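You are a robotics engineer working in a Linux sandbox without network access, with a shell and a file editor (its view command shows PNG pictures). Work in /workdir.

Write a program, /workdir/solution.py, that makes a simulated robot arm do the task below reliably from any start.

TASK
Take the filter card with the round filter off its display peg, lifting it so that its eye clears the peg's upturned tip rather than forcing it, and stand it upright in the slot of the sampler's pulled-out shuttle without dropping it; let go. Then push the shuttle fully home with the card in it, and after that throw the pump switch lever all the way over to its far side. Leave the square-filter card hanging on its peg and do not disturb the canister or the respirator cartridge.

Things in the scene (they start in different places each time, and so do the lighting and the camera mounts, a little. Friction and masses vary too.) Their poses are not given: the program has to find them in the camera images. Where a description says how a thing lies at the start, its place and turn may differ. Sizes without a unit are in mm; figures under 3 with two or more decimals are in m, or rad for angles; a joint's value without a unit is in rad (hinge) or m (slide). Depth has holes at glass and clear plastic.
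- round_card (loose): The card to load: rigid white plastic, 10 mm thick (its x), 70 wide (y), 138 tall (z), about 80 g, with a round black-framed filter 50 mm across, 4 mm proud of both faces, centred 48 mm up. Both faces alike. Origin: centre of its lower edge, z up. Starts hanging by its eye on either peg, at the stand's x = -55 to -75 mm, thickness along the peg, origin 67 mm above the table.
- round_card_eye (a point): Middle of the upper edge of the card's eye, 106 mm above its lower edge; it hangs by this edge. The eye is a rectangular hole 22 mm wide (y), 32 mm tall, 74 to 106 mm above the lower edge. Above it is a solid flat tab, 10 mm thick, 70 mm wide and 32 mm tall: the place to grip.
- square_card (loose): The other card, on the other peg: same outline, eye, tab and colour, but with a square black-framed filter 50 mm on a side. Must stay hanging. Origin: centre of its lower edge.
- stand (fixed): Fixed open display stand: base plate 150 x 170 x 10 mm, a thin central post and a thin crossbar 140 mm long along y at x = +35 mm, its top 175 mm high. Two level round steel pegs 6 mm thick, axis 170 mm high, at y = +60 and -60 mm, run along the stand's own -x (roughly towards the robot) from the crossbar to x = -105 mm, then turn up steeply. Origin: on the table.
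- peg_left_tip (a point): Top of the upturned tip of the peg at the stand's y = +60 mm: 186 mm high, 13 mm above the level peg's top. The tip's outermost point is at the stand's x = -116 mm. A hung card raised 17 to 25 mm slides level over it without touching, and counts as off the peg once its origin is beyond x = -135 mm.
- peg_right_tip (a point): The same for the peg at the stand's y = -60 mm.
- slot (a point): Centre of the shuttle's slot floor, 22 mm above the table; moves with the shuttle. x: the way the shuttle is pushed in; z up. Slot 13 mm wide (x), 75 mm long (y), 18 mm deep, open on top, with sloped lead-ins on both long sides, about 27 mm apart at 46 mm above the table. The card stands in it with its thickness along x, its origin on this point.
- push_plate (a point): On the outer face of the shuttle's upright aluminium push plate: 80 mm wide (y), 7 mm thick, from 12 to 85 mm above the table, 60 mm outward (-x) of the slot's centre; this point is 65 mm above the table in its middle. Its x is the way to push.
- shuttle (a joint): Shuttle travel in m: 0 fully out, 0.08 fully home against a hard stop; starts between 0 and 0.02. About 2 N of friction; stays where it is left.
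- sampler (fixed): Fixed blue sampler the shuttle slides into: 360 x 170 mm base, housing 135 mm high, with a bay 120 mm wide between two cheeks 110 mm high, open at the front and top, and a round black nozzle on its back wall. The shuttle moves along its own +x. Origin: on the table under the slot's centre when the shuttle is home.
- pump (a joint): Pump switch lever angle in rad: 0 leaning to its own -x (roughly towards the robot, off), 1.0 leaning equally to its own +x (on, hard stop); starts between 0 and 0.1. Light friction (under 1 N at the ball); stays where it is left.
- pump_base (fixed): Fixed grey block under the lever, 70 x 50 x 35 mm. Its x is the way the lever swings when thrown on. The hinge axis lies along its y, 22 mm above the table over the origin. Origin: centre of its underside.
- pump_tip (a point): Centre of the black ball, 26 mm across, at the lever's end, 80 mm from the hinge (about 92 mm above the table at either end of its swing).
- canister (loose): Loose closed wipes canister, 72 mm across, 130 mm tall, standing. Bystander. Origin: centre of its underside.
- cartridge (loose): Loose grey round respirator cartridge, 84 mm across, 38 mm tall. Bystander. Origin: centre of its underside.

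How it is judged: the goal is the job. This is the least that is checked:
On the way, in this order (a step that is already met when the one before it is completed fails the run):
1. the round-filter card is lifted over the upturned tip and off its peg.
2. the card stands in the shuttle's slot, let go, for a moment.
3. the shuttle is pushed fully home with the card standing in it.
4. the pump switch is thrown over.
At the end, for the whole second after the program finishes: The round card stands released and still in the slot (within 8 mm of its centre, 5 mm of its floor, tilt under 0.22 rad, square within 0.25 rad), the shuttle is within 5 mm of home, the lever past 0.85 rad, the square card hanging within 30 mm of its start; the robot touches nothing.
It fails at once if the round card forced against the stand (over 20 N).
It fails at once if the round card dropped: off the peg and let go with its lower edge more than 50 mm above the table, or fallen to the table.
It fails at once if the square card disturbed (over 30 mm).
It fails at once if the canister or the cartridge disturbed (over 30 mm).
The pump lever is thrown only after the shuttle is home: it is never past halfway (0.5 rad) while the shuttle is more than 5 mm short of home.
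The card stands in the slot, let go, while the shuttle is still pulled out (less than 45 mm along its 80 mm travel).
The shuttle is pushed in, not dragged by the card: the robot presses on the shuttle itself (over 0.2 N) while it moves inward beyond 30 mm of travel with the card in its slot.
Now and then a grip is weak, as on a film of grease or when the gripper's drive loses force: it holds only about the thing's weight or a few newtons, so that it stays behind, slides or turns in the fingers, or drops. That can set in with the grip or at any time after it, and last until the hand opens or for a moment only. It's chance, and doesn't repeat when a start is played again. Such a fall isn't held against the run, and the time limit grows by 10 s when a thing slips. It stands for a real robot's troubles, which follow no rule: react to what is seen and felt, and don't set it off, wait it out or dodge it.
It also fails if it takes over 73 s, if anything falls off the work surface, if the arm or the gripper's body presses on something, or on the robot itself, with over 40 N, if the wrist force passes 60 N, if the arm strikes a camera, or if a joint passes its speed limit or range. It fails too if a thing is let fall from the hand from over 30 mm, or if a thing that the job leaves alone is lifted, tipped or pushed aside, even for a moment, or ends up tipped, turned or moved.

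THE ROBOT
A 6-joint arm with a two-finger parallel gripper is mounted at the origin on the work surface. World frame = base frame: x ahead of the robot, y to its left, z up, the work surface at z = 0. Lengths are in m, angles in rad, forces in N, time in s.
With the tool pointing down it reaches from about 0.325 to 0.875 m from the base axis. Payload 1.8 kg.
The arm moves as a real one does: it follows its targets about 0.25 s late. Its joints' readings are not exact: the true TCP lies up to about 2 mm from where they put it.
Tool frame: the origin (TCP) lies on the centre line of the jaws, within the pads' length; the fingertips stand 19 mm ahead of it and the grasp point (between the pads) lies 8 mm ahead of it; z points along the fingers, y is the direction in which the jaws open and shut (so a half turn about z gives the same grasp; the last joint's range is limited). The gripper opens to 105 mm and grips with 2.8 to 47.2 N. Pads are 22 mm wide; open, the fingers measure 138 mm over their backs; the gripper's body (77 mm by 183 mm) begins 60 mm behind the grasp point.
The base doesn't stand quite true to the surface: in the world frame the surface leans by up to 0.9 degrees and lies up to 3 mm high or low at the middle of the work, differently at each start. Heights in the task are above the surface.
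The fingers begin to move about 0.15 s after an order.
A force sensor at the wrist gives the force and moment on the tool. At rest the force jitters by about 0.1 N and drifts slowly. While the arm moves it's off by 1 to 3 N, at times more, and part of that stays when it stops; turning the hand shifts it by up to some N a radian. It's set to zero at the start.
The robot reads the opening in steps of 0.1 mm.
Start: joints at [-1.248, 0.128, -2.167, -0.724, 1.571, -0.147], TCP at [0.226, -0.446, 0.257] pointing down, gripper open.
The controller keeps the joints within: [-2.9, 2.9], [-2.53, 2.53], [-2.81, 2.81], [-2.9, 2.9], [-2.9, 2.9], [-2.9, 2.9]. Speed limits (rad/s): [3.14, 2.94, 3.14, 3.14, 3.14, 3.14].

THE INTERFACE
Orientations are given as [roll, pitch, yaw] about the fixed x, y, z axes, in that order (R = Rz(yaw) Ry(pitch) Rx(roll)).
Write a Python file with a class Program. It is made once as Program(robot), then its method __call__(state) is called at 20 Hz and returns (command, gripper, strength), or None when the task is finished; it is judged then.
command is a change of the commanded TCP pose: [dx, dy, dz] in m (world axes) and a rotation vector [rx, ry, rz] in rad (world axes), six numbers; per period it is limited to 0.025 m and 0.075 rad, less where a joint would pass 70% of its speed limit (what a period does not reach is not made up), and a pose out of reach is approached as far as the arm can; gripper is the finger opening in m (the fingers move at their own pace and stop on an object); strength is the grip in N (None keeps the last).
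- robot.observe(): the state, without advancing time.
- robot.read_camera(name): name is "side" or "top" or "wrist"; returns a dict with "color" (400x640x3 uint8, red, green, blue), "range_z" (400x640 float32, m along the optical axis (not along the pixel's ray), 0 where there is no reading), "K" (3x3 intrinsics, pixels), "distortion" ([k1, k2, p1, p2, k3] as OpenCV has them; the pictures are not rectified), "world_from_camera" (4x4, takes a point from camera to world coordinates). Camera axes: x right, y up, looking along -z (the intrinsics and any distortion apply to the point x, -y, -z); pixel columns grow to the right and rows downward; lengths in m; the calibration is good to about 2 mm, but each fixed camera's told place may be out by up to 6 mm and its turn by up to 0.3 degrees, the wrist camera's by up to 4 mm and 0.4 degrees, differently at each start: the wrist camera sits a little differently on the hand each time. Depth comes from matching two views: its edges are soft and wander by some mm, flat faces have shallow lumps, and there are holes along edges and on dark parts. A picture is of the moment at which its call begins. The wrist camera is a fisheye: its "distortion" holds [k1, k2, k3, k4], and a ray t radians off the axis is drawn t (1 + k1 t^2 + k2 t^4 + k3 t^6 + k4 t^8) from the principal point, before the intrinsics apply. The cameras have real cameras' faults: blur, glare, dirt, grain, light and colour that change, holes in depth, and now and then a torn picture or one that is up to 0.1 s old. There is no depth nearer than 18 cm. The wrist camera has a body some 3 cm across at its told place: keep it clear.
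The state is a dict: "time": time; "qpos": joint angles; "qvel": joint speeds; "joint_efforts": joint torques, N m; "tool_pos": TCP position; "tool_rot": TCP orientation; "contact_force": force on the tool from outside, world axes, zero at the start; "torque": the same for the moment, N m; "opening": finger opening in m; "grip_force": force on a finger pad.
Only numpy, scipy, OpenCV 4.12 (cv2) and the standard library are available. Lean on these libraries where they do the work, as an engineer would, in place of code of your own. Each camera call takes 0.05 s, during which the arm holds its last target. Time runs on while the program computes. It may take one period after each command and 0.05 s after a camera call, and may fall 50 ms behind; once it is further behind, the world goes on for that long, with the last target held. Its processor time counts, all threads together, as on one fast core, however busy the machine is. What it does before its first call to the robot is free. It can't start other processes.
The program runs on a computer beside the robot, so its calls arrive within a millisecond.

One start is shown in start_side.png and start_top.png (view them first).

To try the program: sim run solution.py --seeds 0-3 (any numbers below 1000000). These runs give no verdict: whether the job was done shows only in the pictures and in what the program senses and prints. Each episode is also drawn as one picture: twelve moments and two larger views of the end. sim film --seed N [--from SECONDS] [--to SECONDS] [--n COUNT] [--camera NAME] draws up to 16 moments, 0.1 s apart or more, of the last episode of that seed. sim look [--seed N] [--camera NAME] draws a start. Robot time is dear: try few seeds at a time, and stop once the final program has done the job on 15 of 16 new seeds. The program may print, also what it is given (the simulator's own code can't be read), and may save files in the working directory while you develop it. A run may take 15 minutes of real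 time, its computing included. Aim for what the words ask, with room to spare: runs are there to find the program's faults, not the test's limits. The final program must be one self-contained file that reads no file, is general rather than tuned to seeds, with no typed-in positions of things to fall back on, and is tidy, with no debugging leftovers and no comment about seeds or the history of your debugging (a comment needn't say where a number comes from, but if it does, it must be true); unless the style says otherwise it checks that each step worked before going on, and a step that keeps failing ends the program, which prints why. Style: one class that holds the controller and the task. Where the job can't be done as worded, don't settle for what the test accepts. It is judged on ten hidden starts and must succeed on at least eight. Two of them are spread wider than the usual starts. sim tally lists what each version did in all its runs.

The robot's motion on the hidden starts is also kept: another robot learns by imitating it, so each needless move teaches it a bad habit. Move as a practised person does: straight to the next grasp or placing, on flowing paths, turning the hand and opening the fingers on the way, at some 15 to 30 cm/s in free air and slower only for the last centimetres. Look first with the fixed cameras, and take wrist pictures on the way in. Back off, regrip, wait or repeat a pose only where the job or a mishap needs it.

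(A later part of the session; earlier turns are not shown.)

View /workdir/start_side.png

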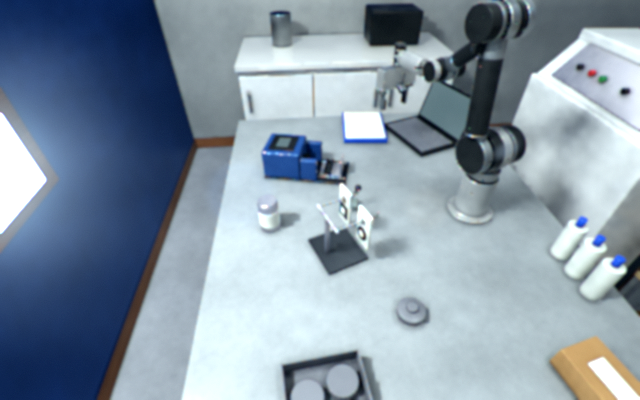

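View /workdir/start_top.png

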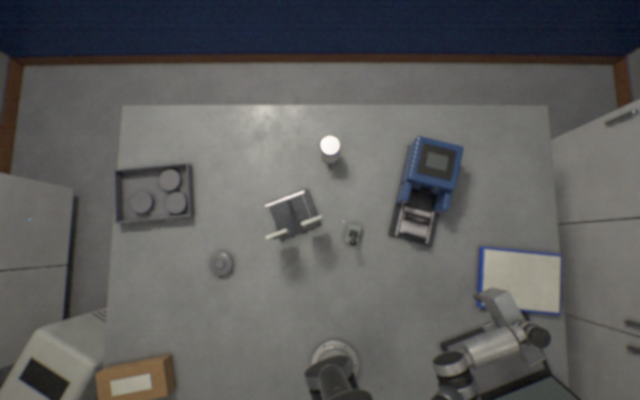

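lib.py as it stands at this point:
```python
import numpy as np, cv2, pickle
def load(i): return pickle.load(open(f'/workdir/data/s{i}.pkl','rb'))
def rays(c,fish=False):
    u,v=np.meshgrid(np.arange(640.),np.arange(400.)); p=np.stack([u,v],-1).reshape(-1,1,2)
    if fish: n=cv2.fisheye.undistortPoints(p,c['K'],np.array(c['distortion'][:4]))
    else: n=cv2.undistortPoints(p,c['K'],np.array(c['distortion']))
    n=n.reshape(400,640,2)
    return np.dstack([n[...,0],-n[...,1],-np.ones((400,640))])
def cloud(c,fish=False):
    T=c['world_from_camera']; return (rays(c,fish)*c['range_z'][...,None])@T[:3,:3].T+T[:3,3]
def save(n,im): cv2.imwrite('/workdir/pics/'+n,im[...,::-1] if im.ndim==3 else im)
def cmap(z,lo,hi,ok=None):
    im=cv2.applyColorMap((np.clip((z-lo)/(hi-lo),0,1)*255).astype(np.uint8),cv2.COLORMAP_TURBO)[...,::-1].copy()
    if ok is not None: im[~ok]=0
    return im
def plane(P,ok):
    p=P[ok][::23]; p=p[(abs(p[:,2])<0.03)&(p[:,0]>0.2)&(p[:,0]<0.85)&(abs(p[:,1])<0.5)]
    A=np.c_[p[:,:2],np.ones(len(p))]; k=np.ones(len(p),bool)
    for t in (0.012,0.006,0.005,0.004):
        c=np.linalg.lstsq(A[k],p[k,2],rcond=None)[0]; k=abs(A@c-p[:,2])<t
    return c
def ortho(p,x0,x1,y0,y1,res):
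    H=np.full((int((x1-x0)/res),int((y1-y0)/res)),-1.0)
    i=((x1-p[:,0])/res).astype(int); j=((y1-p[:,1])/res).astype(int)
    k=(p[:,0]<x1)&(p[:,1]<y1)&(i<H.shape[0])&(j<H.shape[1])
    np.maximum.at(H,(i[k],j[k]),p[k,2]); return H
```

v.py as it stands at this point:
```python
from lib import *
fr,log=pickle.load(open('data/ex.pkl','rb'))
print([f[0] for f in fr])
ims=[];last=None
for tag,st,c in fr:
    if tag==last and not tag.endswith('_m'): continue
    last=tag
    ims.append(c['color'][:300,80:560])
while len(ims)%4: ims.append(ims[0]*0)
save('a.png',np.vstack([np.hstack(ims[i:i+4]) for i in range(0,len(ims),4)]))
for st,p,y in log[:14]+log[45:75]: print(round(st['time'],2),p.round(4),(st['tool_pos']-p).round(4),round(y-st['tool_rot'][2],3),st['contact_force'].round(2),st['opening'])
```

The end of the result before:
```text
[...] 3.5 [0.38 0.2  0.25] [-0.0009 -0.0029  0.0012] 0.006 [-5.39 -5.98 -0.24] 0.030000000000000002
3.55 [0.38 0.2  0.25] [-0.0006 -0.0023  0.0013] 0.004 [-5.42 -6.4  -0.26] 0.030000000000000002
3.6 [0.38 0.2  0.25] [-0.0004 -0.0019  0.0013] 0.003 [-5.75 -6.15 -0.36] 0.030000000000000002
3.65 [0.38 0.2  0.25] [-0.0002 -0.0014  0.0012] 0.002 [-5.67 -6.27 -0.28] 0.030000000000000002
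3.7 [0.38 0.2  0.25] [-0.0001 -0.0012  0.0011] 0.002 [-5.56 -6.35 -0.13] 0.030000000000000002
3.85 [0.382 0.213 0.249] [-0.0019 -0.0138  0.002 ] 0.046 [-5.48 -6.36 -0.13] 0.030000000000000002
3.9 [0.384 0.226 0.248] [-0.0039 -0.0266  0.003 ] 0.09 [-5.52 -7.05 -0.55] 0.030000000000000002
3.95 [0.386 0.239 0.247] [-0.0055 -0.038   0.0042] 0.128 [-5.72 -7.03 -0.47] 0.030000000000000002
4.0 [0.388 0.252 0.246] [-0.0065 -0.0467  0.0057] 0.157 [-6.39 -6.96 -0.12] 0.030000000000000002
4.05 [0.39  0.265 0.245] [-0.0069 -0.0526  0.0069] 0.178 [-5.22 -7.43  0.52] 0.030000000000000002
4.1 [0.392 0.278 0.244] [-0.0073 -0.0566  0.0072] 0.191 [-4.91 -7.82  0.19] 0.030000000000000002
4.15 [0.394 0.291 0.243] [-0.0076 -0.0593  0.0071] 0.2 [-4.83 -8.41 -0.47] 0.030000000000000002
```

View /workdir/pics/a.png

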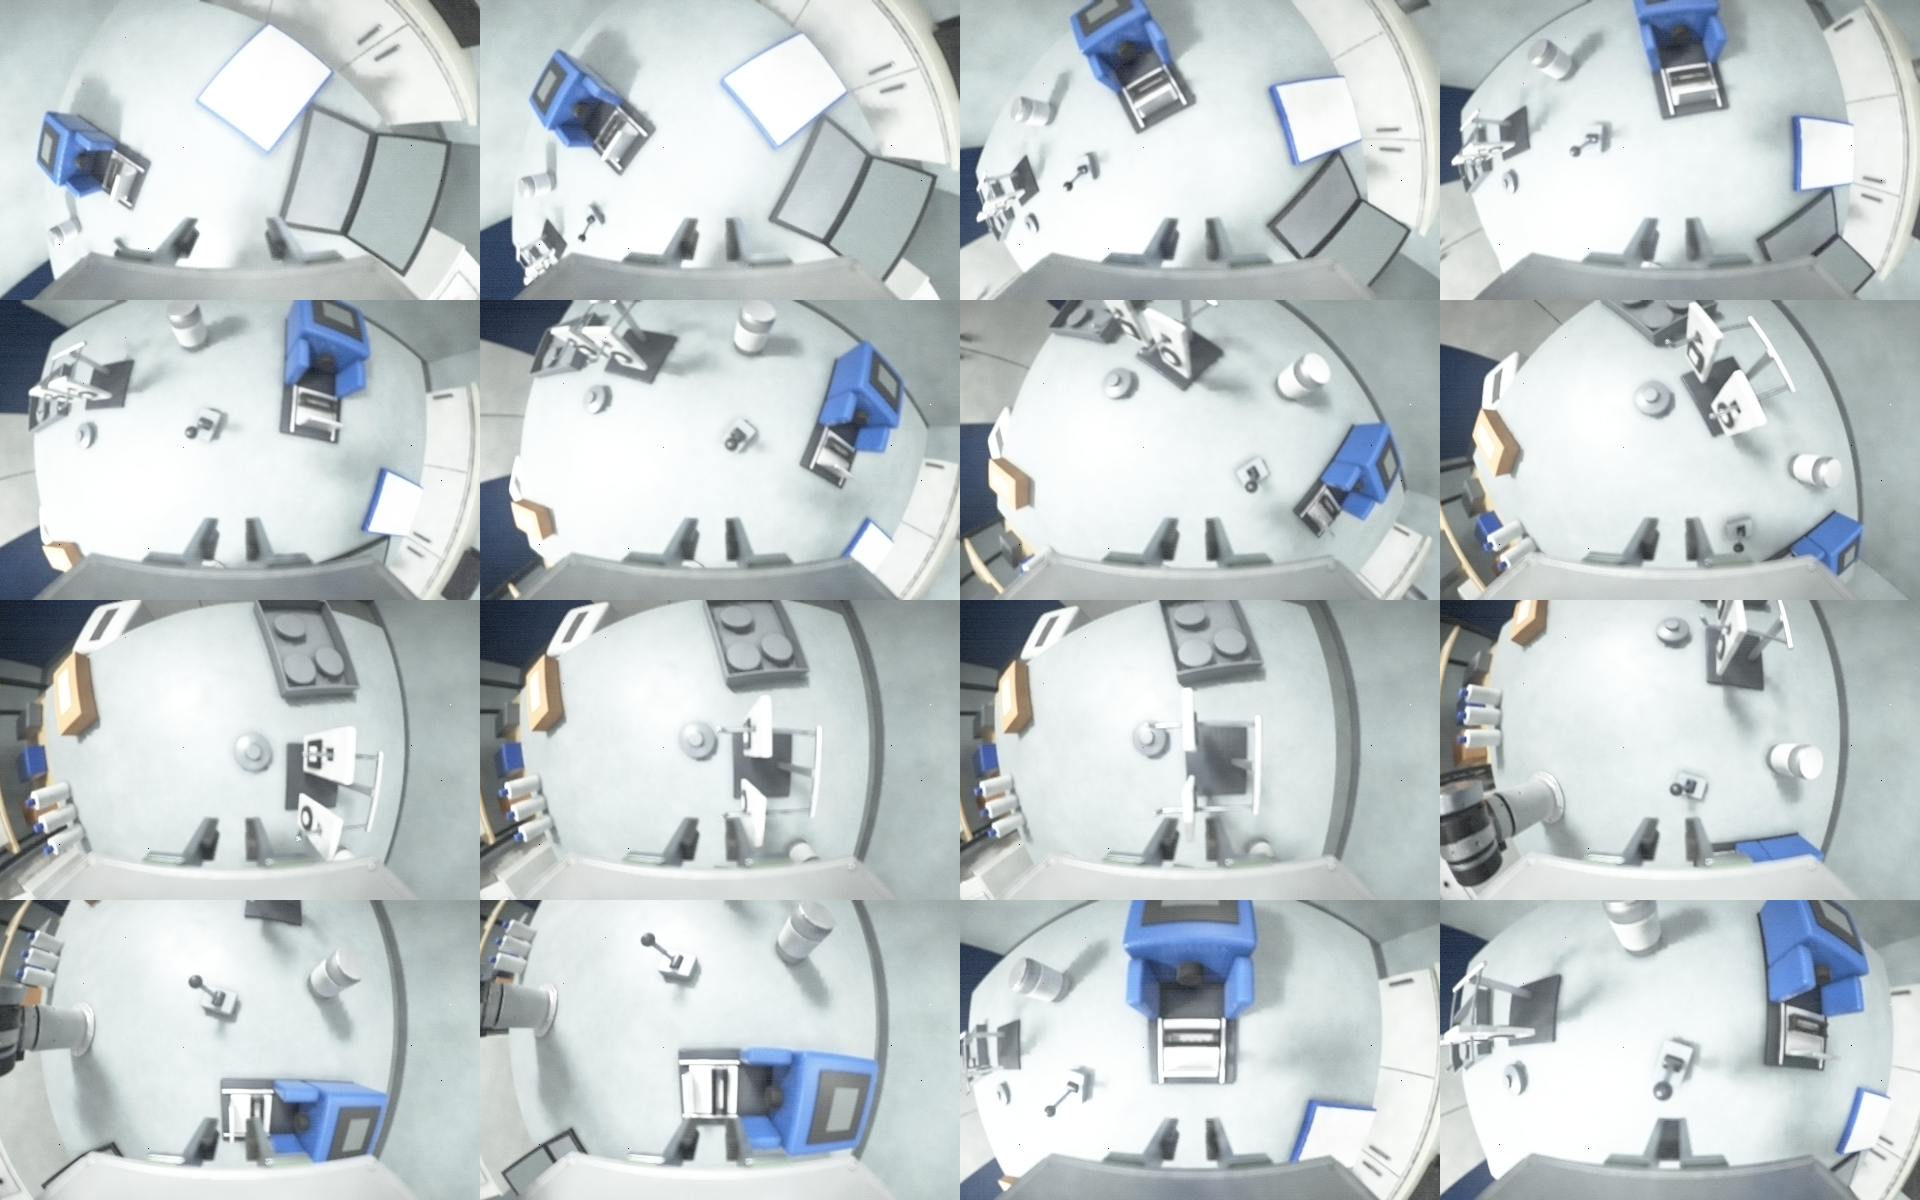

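```bash
cd /workdir; cp data/ex.pkl data/ex0.pkl; cat > v.py <<'E'
from lib import *
from scipy.spatial.transform import Rotation as Ro
fr,log=pickle.load(open('data/ex0.pkl','rb'))
for tag,st,c in fr:
    P=cloud(c,True);ok=c['range_z']>0
    T=np.eye(4);T[:3,:3]=Ro.from_euler('xyz',st['tool_rot']).as_matrix();T[:3,3]=st['tool_pos']
    X=np.linalg.inv(T)@c['world_from_camera']
    print(tag,plane(P,ok).round(4),X[:3,3].round(4),c['range_z'][ok].min())
print(X)
rows=[]
for i,box in [(7,(300,0,460,160)),(9,(340,110,500,270)),(13,(250,80,410,240)),(19,(260,120,420,280)),(21,(235,50,395,210)),(23,(240,100,400,260))]:
    c=fr[i][2];P=cloud(c,True);x0,y0,x1,y1=box
    rows.append(np.hstack([cv2.resize(im[y0:y1,x0:x1],None,fx=3,fy=3,interpolation=0) for im in (c['color'],cmap(P[...,2],0,0.21 if i<15 else 0.12,c['range_z']>0))]))
save('a.png',np.vstack([np.hstack(rows[i:i+2]) for i in (0,2,4)]))
E
python3 v.py
```

View /workdir/pics/a.png

View /workdir/pics/film_21_0.png

```text
a_m [0.0088 0.014  0.0035] [ 0.0755  0.0108 -0.1341] 0.18031266
a_m [0.0077 0.015  0.0038] [ 0.082   0.0279 -0.1338] 0.18001372
a_m [0.0055 0.0169 0.0042] [ 0.0755  0.0108 -0.1341] 0.18004042
a_m [0.0029 0.0179 0.0046] [ 0.0747  0.0204 -0.1342] 0.18001743
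a_m [0.0003 0.0186 0.0045] [ 0.0755  0.0108 -0.1341] 0.1800638
a_m [-0.0024  0.0185  0.0044] [ 0.0755  0.0108 -0.1341] 0.18020338
a_m [-0.0053  0.0174  0.0047] [ 0.0755  0.0108 -0.1341] 0.18019007
a [-0.0074  0.0155  0.0047] [ 0.0755  0.0108 -0.1341] 0.18000591
a [-0.0073  0.0157  0.0046] [ 0.0752  0.0109 -0.1342] 0.18004614
b [-0.0094  0.013   0.0052] [ 0.0755  0.0108 -0.1341] 0.18001047
b [-0.0094  0.0127  0.0054] [ 0.0755  0.0109 -0.1342] 0.18001202
c [-0.0088  0.0126  0.006 ] [ 0.0755  0.0108 -0.1341] 0.1800513
c [-0.0089  0.0125  0.006 ] [ 0.0755  0.0107 -0.1343] 0.1804421
d [-0.0084  0.0129  0.0061] [ 0.0755  0.0108 -0.1344] 0.18010385
d [-0.0088  0.0129  0.0063] [ 0.0755  0.0108 -0.1342] 0.18018267
e [-0.0063  0.0129  0.006 ] [ 0.0755  0.0109 -0.1341] 0.18008524
e [-0.0068  0.0127  0.0062] [ 0.0755  0.0109 -0.1341] 0.18003018
f [-0.0048  0.0116  0.006 ] [ 0.0755  0.0108 -0.1341] 0.18003306
f [-0.0051  0.0114  0.0061] [ 0.0755  0.0108 -0.1341] 0.18000321
g [-0.0049  0.0117  0.0062] [ 0.0755  0.0108 -0.1341] 0.18003987
g [-0.0051  0.0117  0.0062] [ 0.0755  0.0109 -0.1341] 0.1800089
h [0.0018 0.0181 0.0046] [ 0.0755  0.0109 -0.1341] 0.18001296
h [0.0016 0.0183 0.0047] [ 0.0755  0.0108 -0.1342] 0.18001239
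i [-0.0004  0.0188  0.003 ] [ 0.0755  0.0108 -0.1341] 0.18000704
i [-0.0003  0.0188  0.0029] [ 0.0755  0.0108 -0.1341] 0.18000746
[[ 8.84257036e-04  9.62170394e-01  2.72446969e-01  7.54923402e-02]
 [ 9.99999297e-01 -1.06616980e-03  5.19662986e-04  1.08315937e-02]
 [ 7.90479071e-04  2.72446317e-01 -9.62170660e-01 -1.34110595e-01]
 [ 0.00000000e+00  0.00000000e+00  0.00000000e+00  1.00000000e+00]]
```

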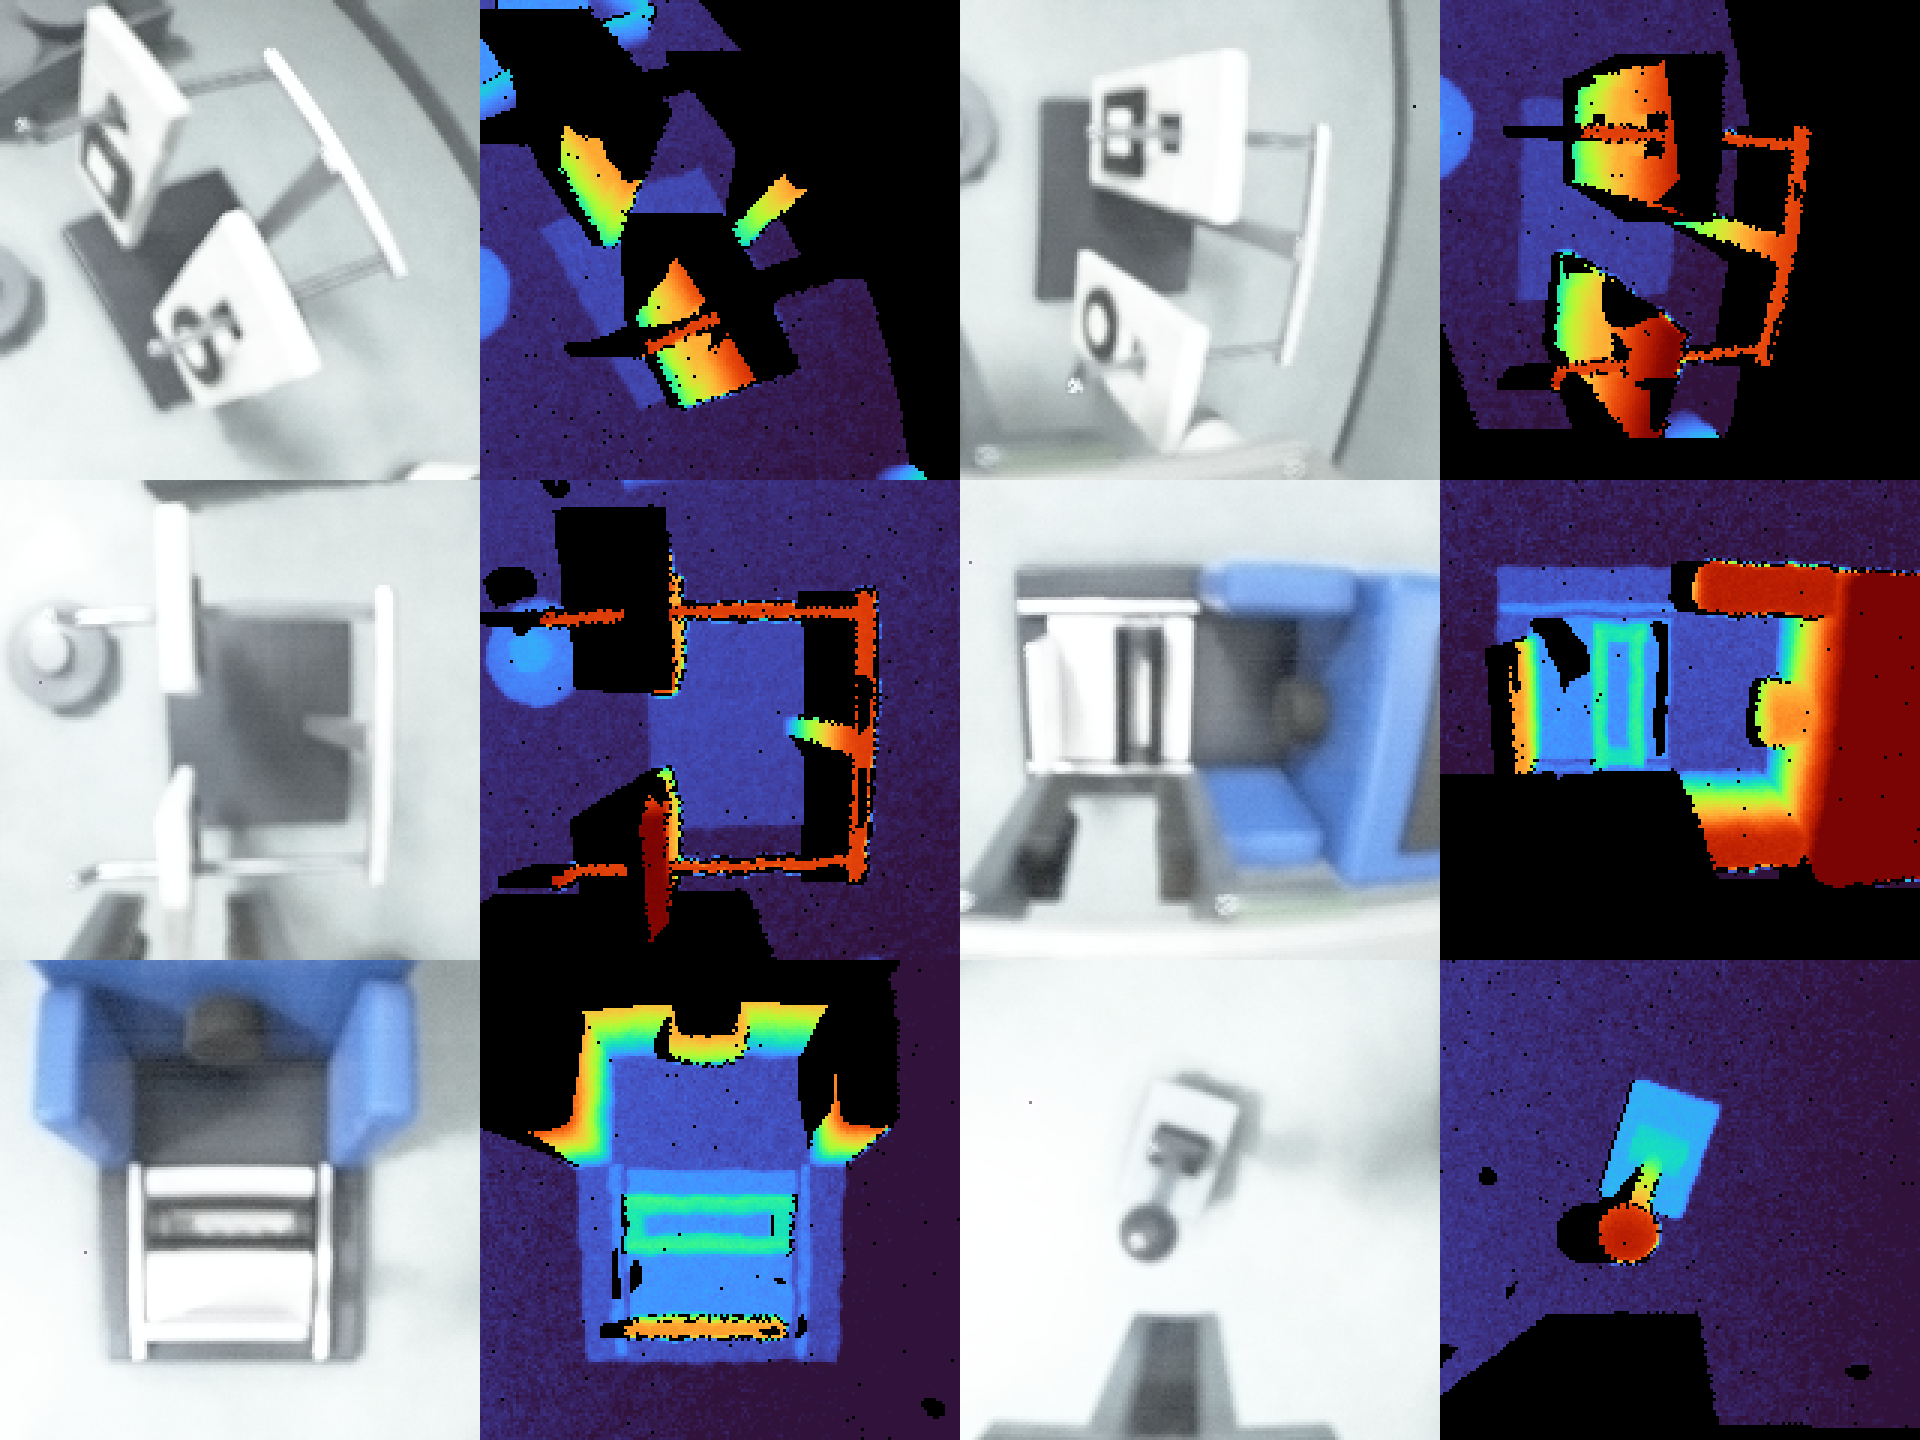

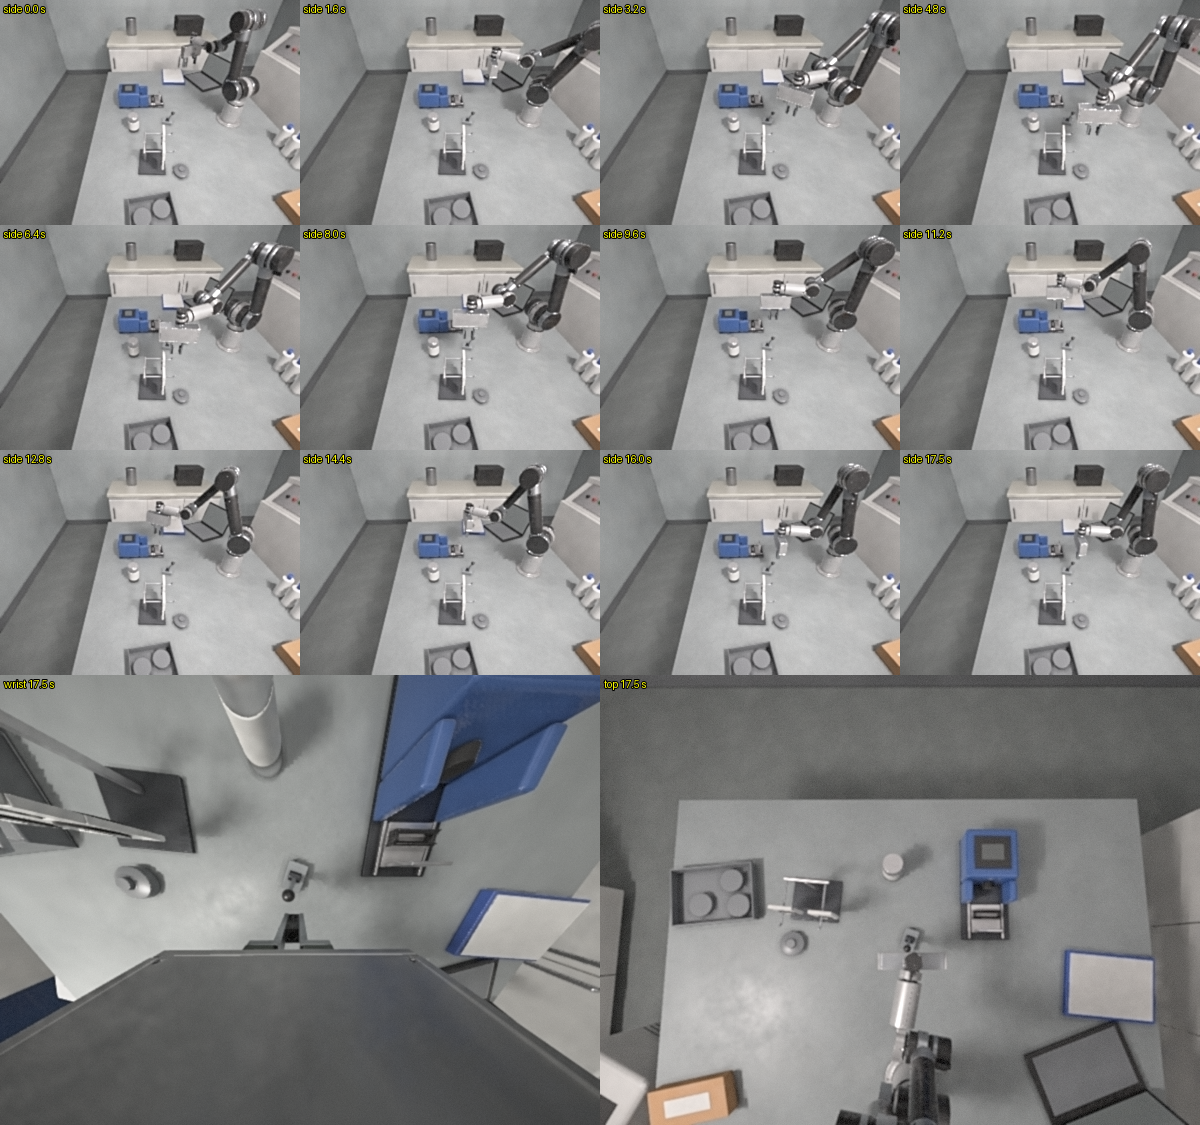

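```bash
cd /workdir; cat >> lib.py <<'E'
from scipy.spatial.transform import Rotation as Ro
def smooth_pts(c,fish=True,thr=0.012):
    z=c['range_z'];P=cloud(c,fish);k=np.ones((3,3),np.uint8)
    zz=np.where(z>0,z,9).astype(np.float32)
    ok=(z>0)&(cv2.dilate(z,k)-cv2.erode(zz,k)<thr)
    pl=plane(P,z>0); n=np.r_[-pl[:2],1];n/=np.linalg.norm(n)
    R=Ro.align_vectors([[0,0,1]],[n])[0].as_matrix(); o=c['world_from_camera'][:3,3]
    p=(P[ok]-o)@R.T+o; p[:,2]+= (o[2]-pl[:2]@o[:2]-pl[2])*n[2]-o[2]
    return p
def plot(sets,ax,lim,sc,col=None):
    (a0,a1),(b0,b1)=lim;W=int((a1-a0)*sc);H=int((b1-b0)*sc);im=np.full((H,W,3),255,np.uint8)
    for a in range(int(np.ceil(a0/10))*10,a1,10):
        cv2.line(im,(int((a-a0)*sc),0),(int((a-a0)*sc),H),(170,)*3 if a%50==0 else (230,)*3)
        if a%20==0: cv2.putText(im,str(a),(int((a-a0)*sc),12),0,0.4,(0,0,0))
    for b in range(int(np.ceil(b0/10))*10,b1,10):
        cv2.line(im,(0,int((b1-b)*sc)),(W,int((b1-b)*sc)),(170,)*3 if b%50==0 else (230,)*3)
        if b%20==0: cv2.putText(im,str(b),(0,int((b1-b)*sc)),0,0.4,(0,0,0))
    cs=[(255,0,0),(0,150,0),(0,0,255),(200,0,200),(0,170,170),(200,150,0)]
    for n,p in enumerate(sets):
        i=((b1-p[:,ax[1]]*1e3)*sc).astype(int);j=((p[:,ax[0]]*1e3-a0)*sc).astype(int);k=(i>=0)&(i<H-1)&(j>=0)&(j<W-1)
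        cc=cs[n%6] if col is None else cmap(p[k,2][None],*col)[0]
        for a in (0,1):
            for b in (0,1): im[i[k]+a,j[k]+b]=cc
    return im
def loc(p,x,y,yaw):
    return (p-[x,y,0])@Ro.from_euler('z',yaw).as_matrix()
def stack(ims):
    W=max(i.shape[1] for i in ims); return np.vstack([np.pad(i,((0,4),(0,W-i.shape[1]),(0,0))) for i in ims])
E
cat > v.py <<'E'
from lib import *
fr,log=pickle.load(open('data/ex0.pkl','rb'))
S=[loc(smooth_pts(fr[i][2]),0.62,-0.27,0.0) for i in (2,3,19,21)]
S=[s[s[:,2]>0.004] for s in S]
a=plot(S,(0,1),((-200,220),(-110,110)),4,(0,0.14))
b=plot([s[abs(s[:,1])<0.025] for s in S],(0,2),((-200,220),(-5,145)),4)
save('a.png',stack([a,b]))
E
python3 v.py
```

View /workdir/pics/a.png

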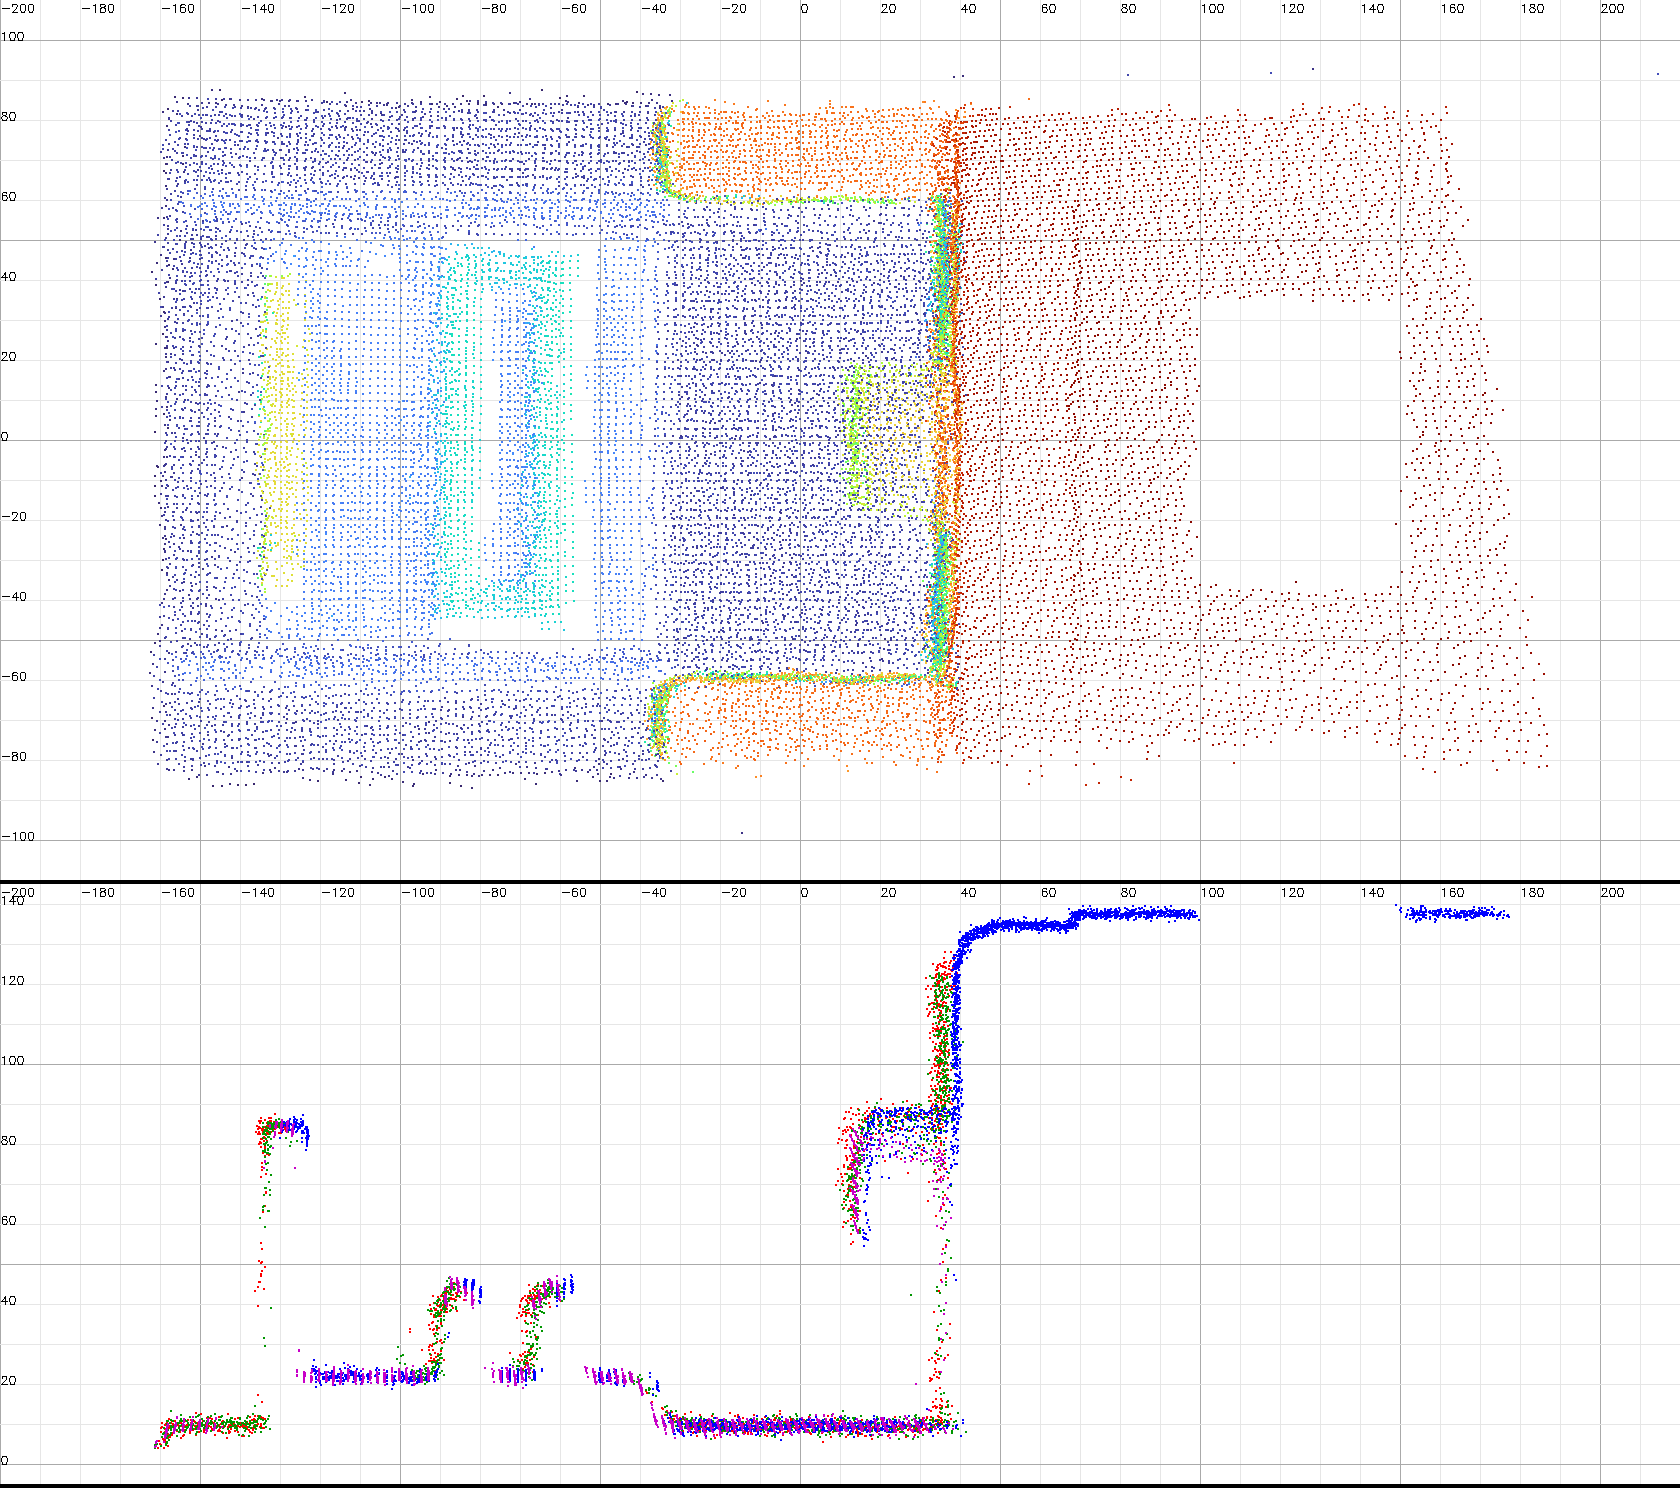

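```bash
cd /workdir; cat > v.py <<'E'
from lib import *
fr,log=pickle.load(open('data/ex0.pkl','rb'))
S=[loc(smooth_pts(fr[i][2],thr=0.02),0.62,-0.27,0.0) for i in (4,17,19,21)]
S=[s[s[:,2]>0.004] for s in S]
a=plot([s[abs(s[:,0]+0.073)<0.005] for s in S],(1,2),((-100,100),(0,60)),4)
S=[loc(smooth_pts(fr[i][2],thr=0.02),0.47,0.0,-0.25) for i in (4,15,19,23)]
S=[s[(s[:,2]>0.004)&(abs(s[:,1])<0.06)] for s in S]
p=np.hstack([plot(S,(0,1),((-60,60),(-60,60)),4,(0,0.11)),plot(S,(0,2),((-60,60),(-5,115)),4)])
S=[loc(smooth_pts(fr[i][2],thr=0.02),0.62,0.325,-0.12) for i in (6,7,9,11,13)]
S=[s[(s[:,2]>0.004)&(abs(s[:,1])<0.11)&(abs(s[:,0])<0.14)] for s in S]
b=np.hstack([plot(S,(0,1),((-140,90),(-110,110)),3,(0,0.21)),plot(S,(0,2),((-140,90),(-5,215)),3),plot([s[s[:,0]>0] for s in S],(1,2),((-100,100),(-5,215)),3)])
save('a.png',stack([a,p,b]))
E
python3 v.py
```

View /workdir/pics/a.png

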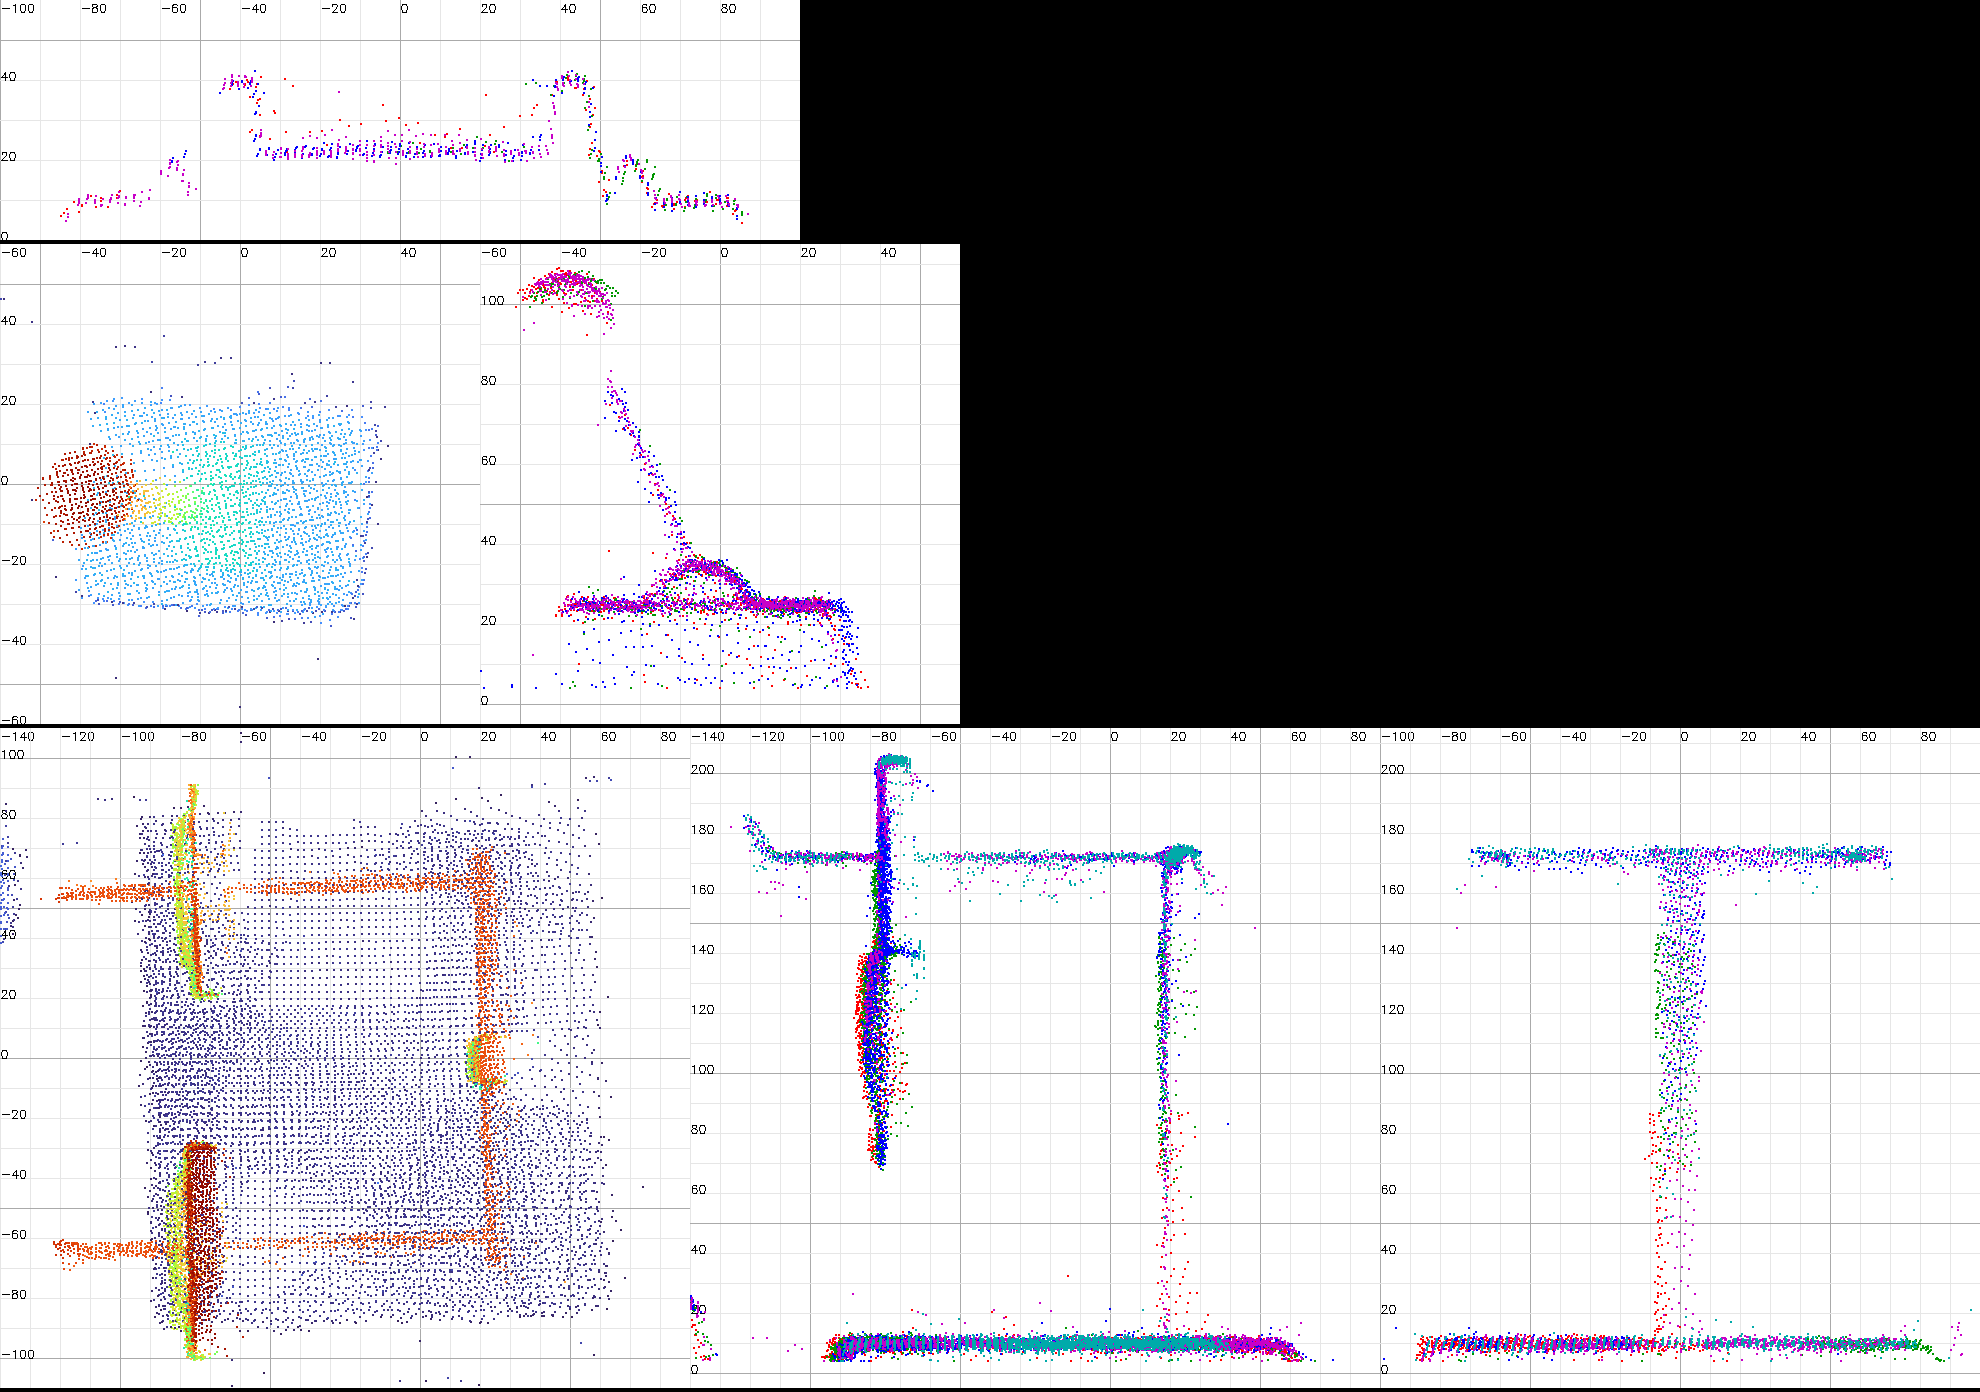

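```bash
cd /workdir; cat > v.py <<'E'
from lib import *
fr,log=pickle.load(open('data/ex0.pkl','rb'))
for tag,st,c in fr[7::2]:
    k=[l for l in log if l[0]['time']<=st['time']+1e-6][-1]
    print(tag,((st['tool_pos']-k[1])*1e3).round(1),st['tool_rot'].round(4),st['contact_force'].round(1),st['torque'].round(2),st['qpos'].round(2))
S=[loc(smooth_pts(fr[i][2],thr=0.03),0.62,-0.27,0.0) for i in (4,5,6,17,19,21,23)]
S=[s[(s[:,2]>0.004)] for s in S]
a=plot([s[(s[:,0]>-0.02)&(s[:,0]<0.025)] for s in S],(1,2),((-100,100),(0,145)),4)
b=plot([s[(s[:,0]>0.05)&(s[:,0]<0.18)] for s in S],(1,2),((-100,100),(0,145)),4)
S=[loc(smooth_pts(load(0)[n][0],False,thr=0.03),0.62,-0.27,0.0) for n in ('top','side')]
c=plot([s[abs(s[:,1])<0.09] for s in S],(0,2),((-180,230),(-10,145)),4)
save('a.png',stack([np.hstack([a,b]),c]))
E
python3 v.py
```

View /workdir/pics/a.png

```text
a [-0.1 -1.2  1.1] [ 3.1409e+00 -2.2000e-03  9.9840e-01] [-5.6 -6.4 -0.1] [-0.2   0.2   0.08] [ 0.31 -0.03 -2.37 -0.77  1.57 -0.69]
b [ 0.7 -0.7  2. ] [ 3.1388 -0.0044  1.4486] [-4.2 -8.2 -0.1] [-0.26  0.16  0.09] [ 0.55  0.2  -2.14 -0.78  1.57 -0.9 ]
c [-0.2 -0.   1.6] [ 3.1402e+00 -2.7000e-03  1.4507e+00] [-4.4 -8.   0. ] [-0.25  0.16  0.08] [ 0.41  0.27 -2.   -0.71  1.57 -1.04]
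d [-0.1 -0.2  1.8] [ 3.1400e+00 -2.7000e-03  1.4504e+00] [-4.4 -7.9 -0. ] [-0.25  0.16  0.09] [ 0.35  0.38 -1.84 -0.65  1.57 -1.1 ]
e [0.4 0.1 0.5] [-3.1404e+00 -2.5000e-03  1.5007e+00] [-4.  -8.2  0.1] [-0.25  0.15  0.09] [-0.17 -0.03 -2.36 -0.76  1.57 -1.67]
f [0.2 0.1 1.6] [ 3.1394e+00 -1.5000e-03  1.5705e+00] [-4.1 -8.6  0.1] [-0.26  0.14  0.08] [-0.52  0.27 -2.09 -0.79  1.57 -2.09]
g [0.1 0.  1.8] [ 3.1405e+00 -2.2000e-03  1.5703e+00] [-3.4 -8.5 -0.2] [-0.26  0.14  0.1 ] [-0.59  0.47 -1.93 -0.83  1.57 -2.16]
h [ 0.8 -0.8  1. ] [ 3.1412e+00 -2.8000e-03  1.6000e-03] [-4.6 -1.6  0.1] [-0.04  0.16  0.04] [-0.69  0.37 -2.23 -1.04  1.57 -0.69]
i [ 0.5 -1.3  1.8] [ 3.1408e+00 -4.5000e-03 -1.4000e-03] [-4.6 -1.7 -0.1] [-0.04  0.16  0.04] [-0.19  0.26 -2.6  -1.3   1.57 -0.19]
```

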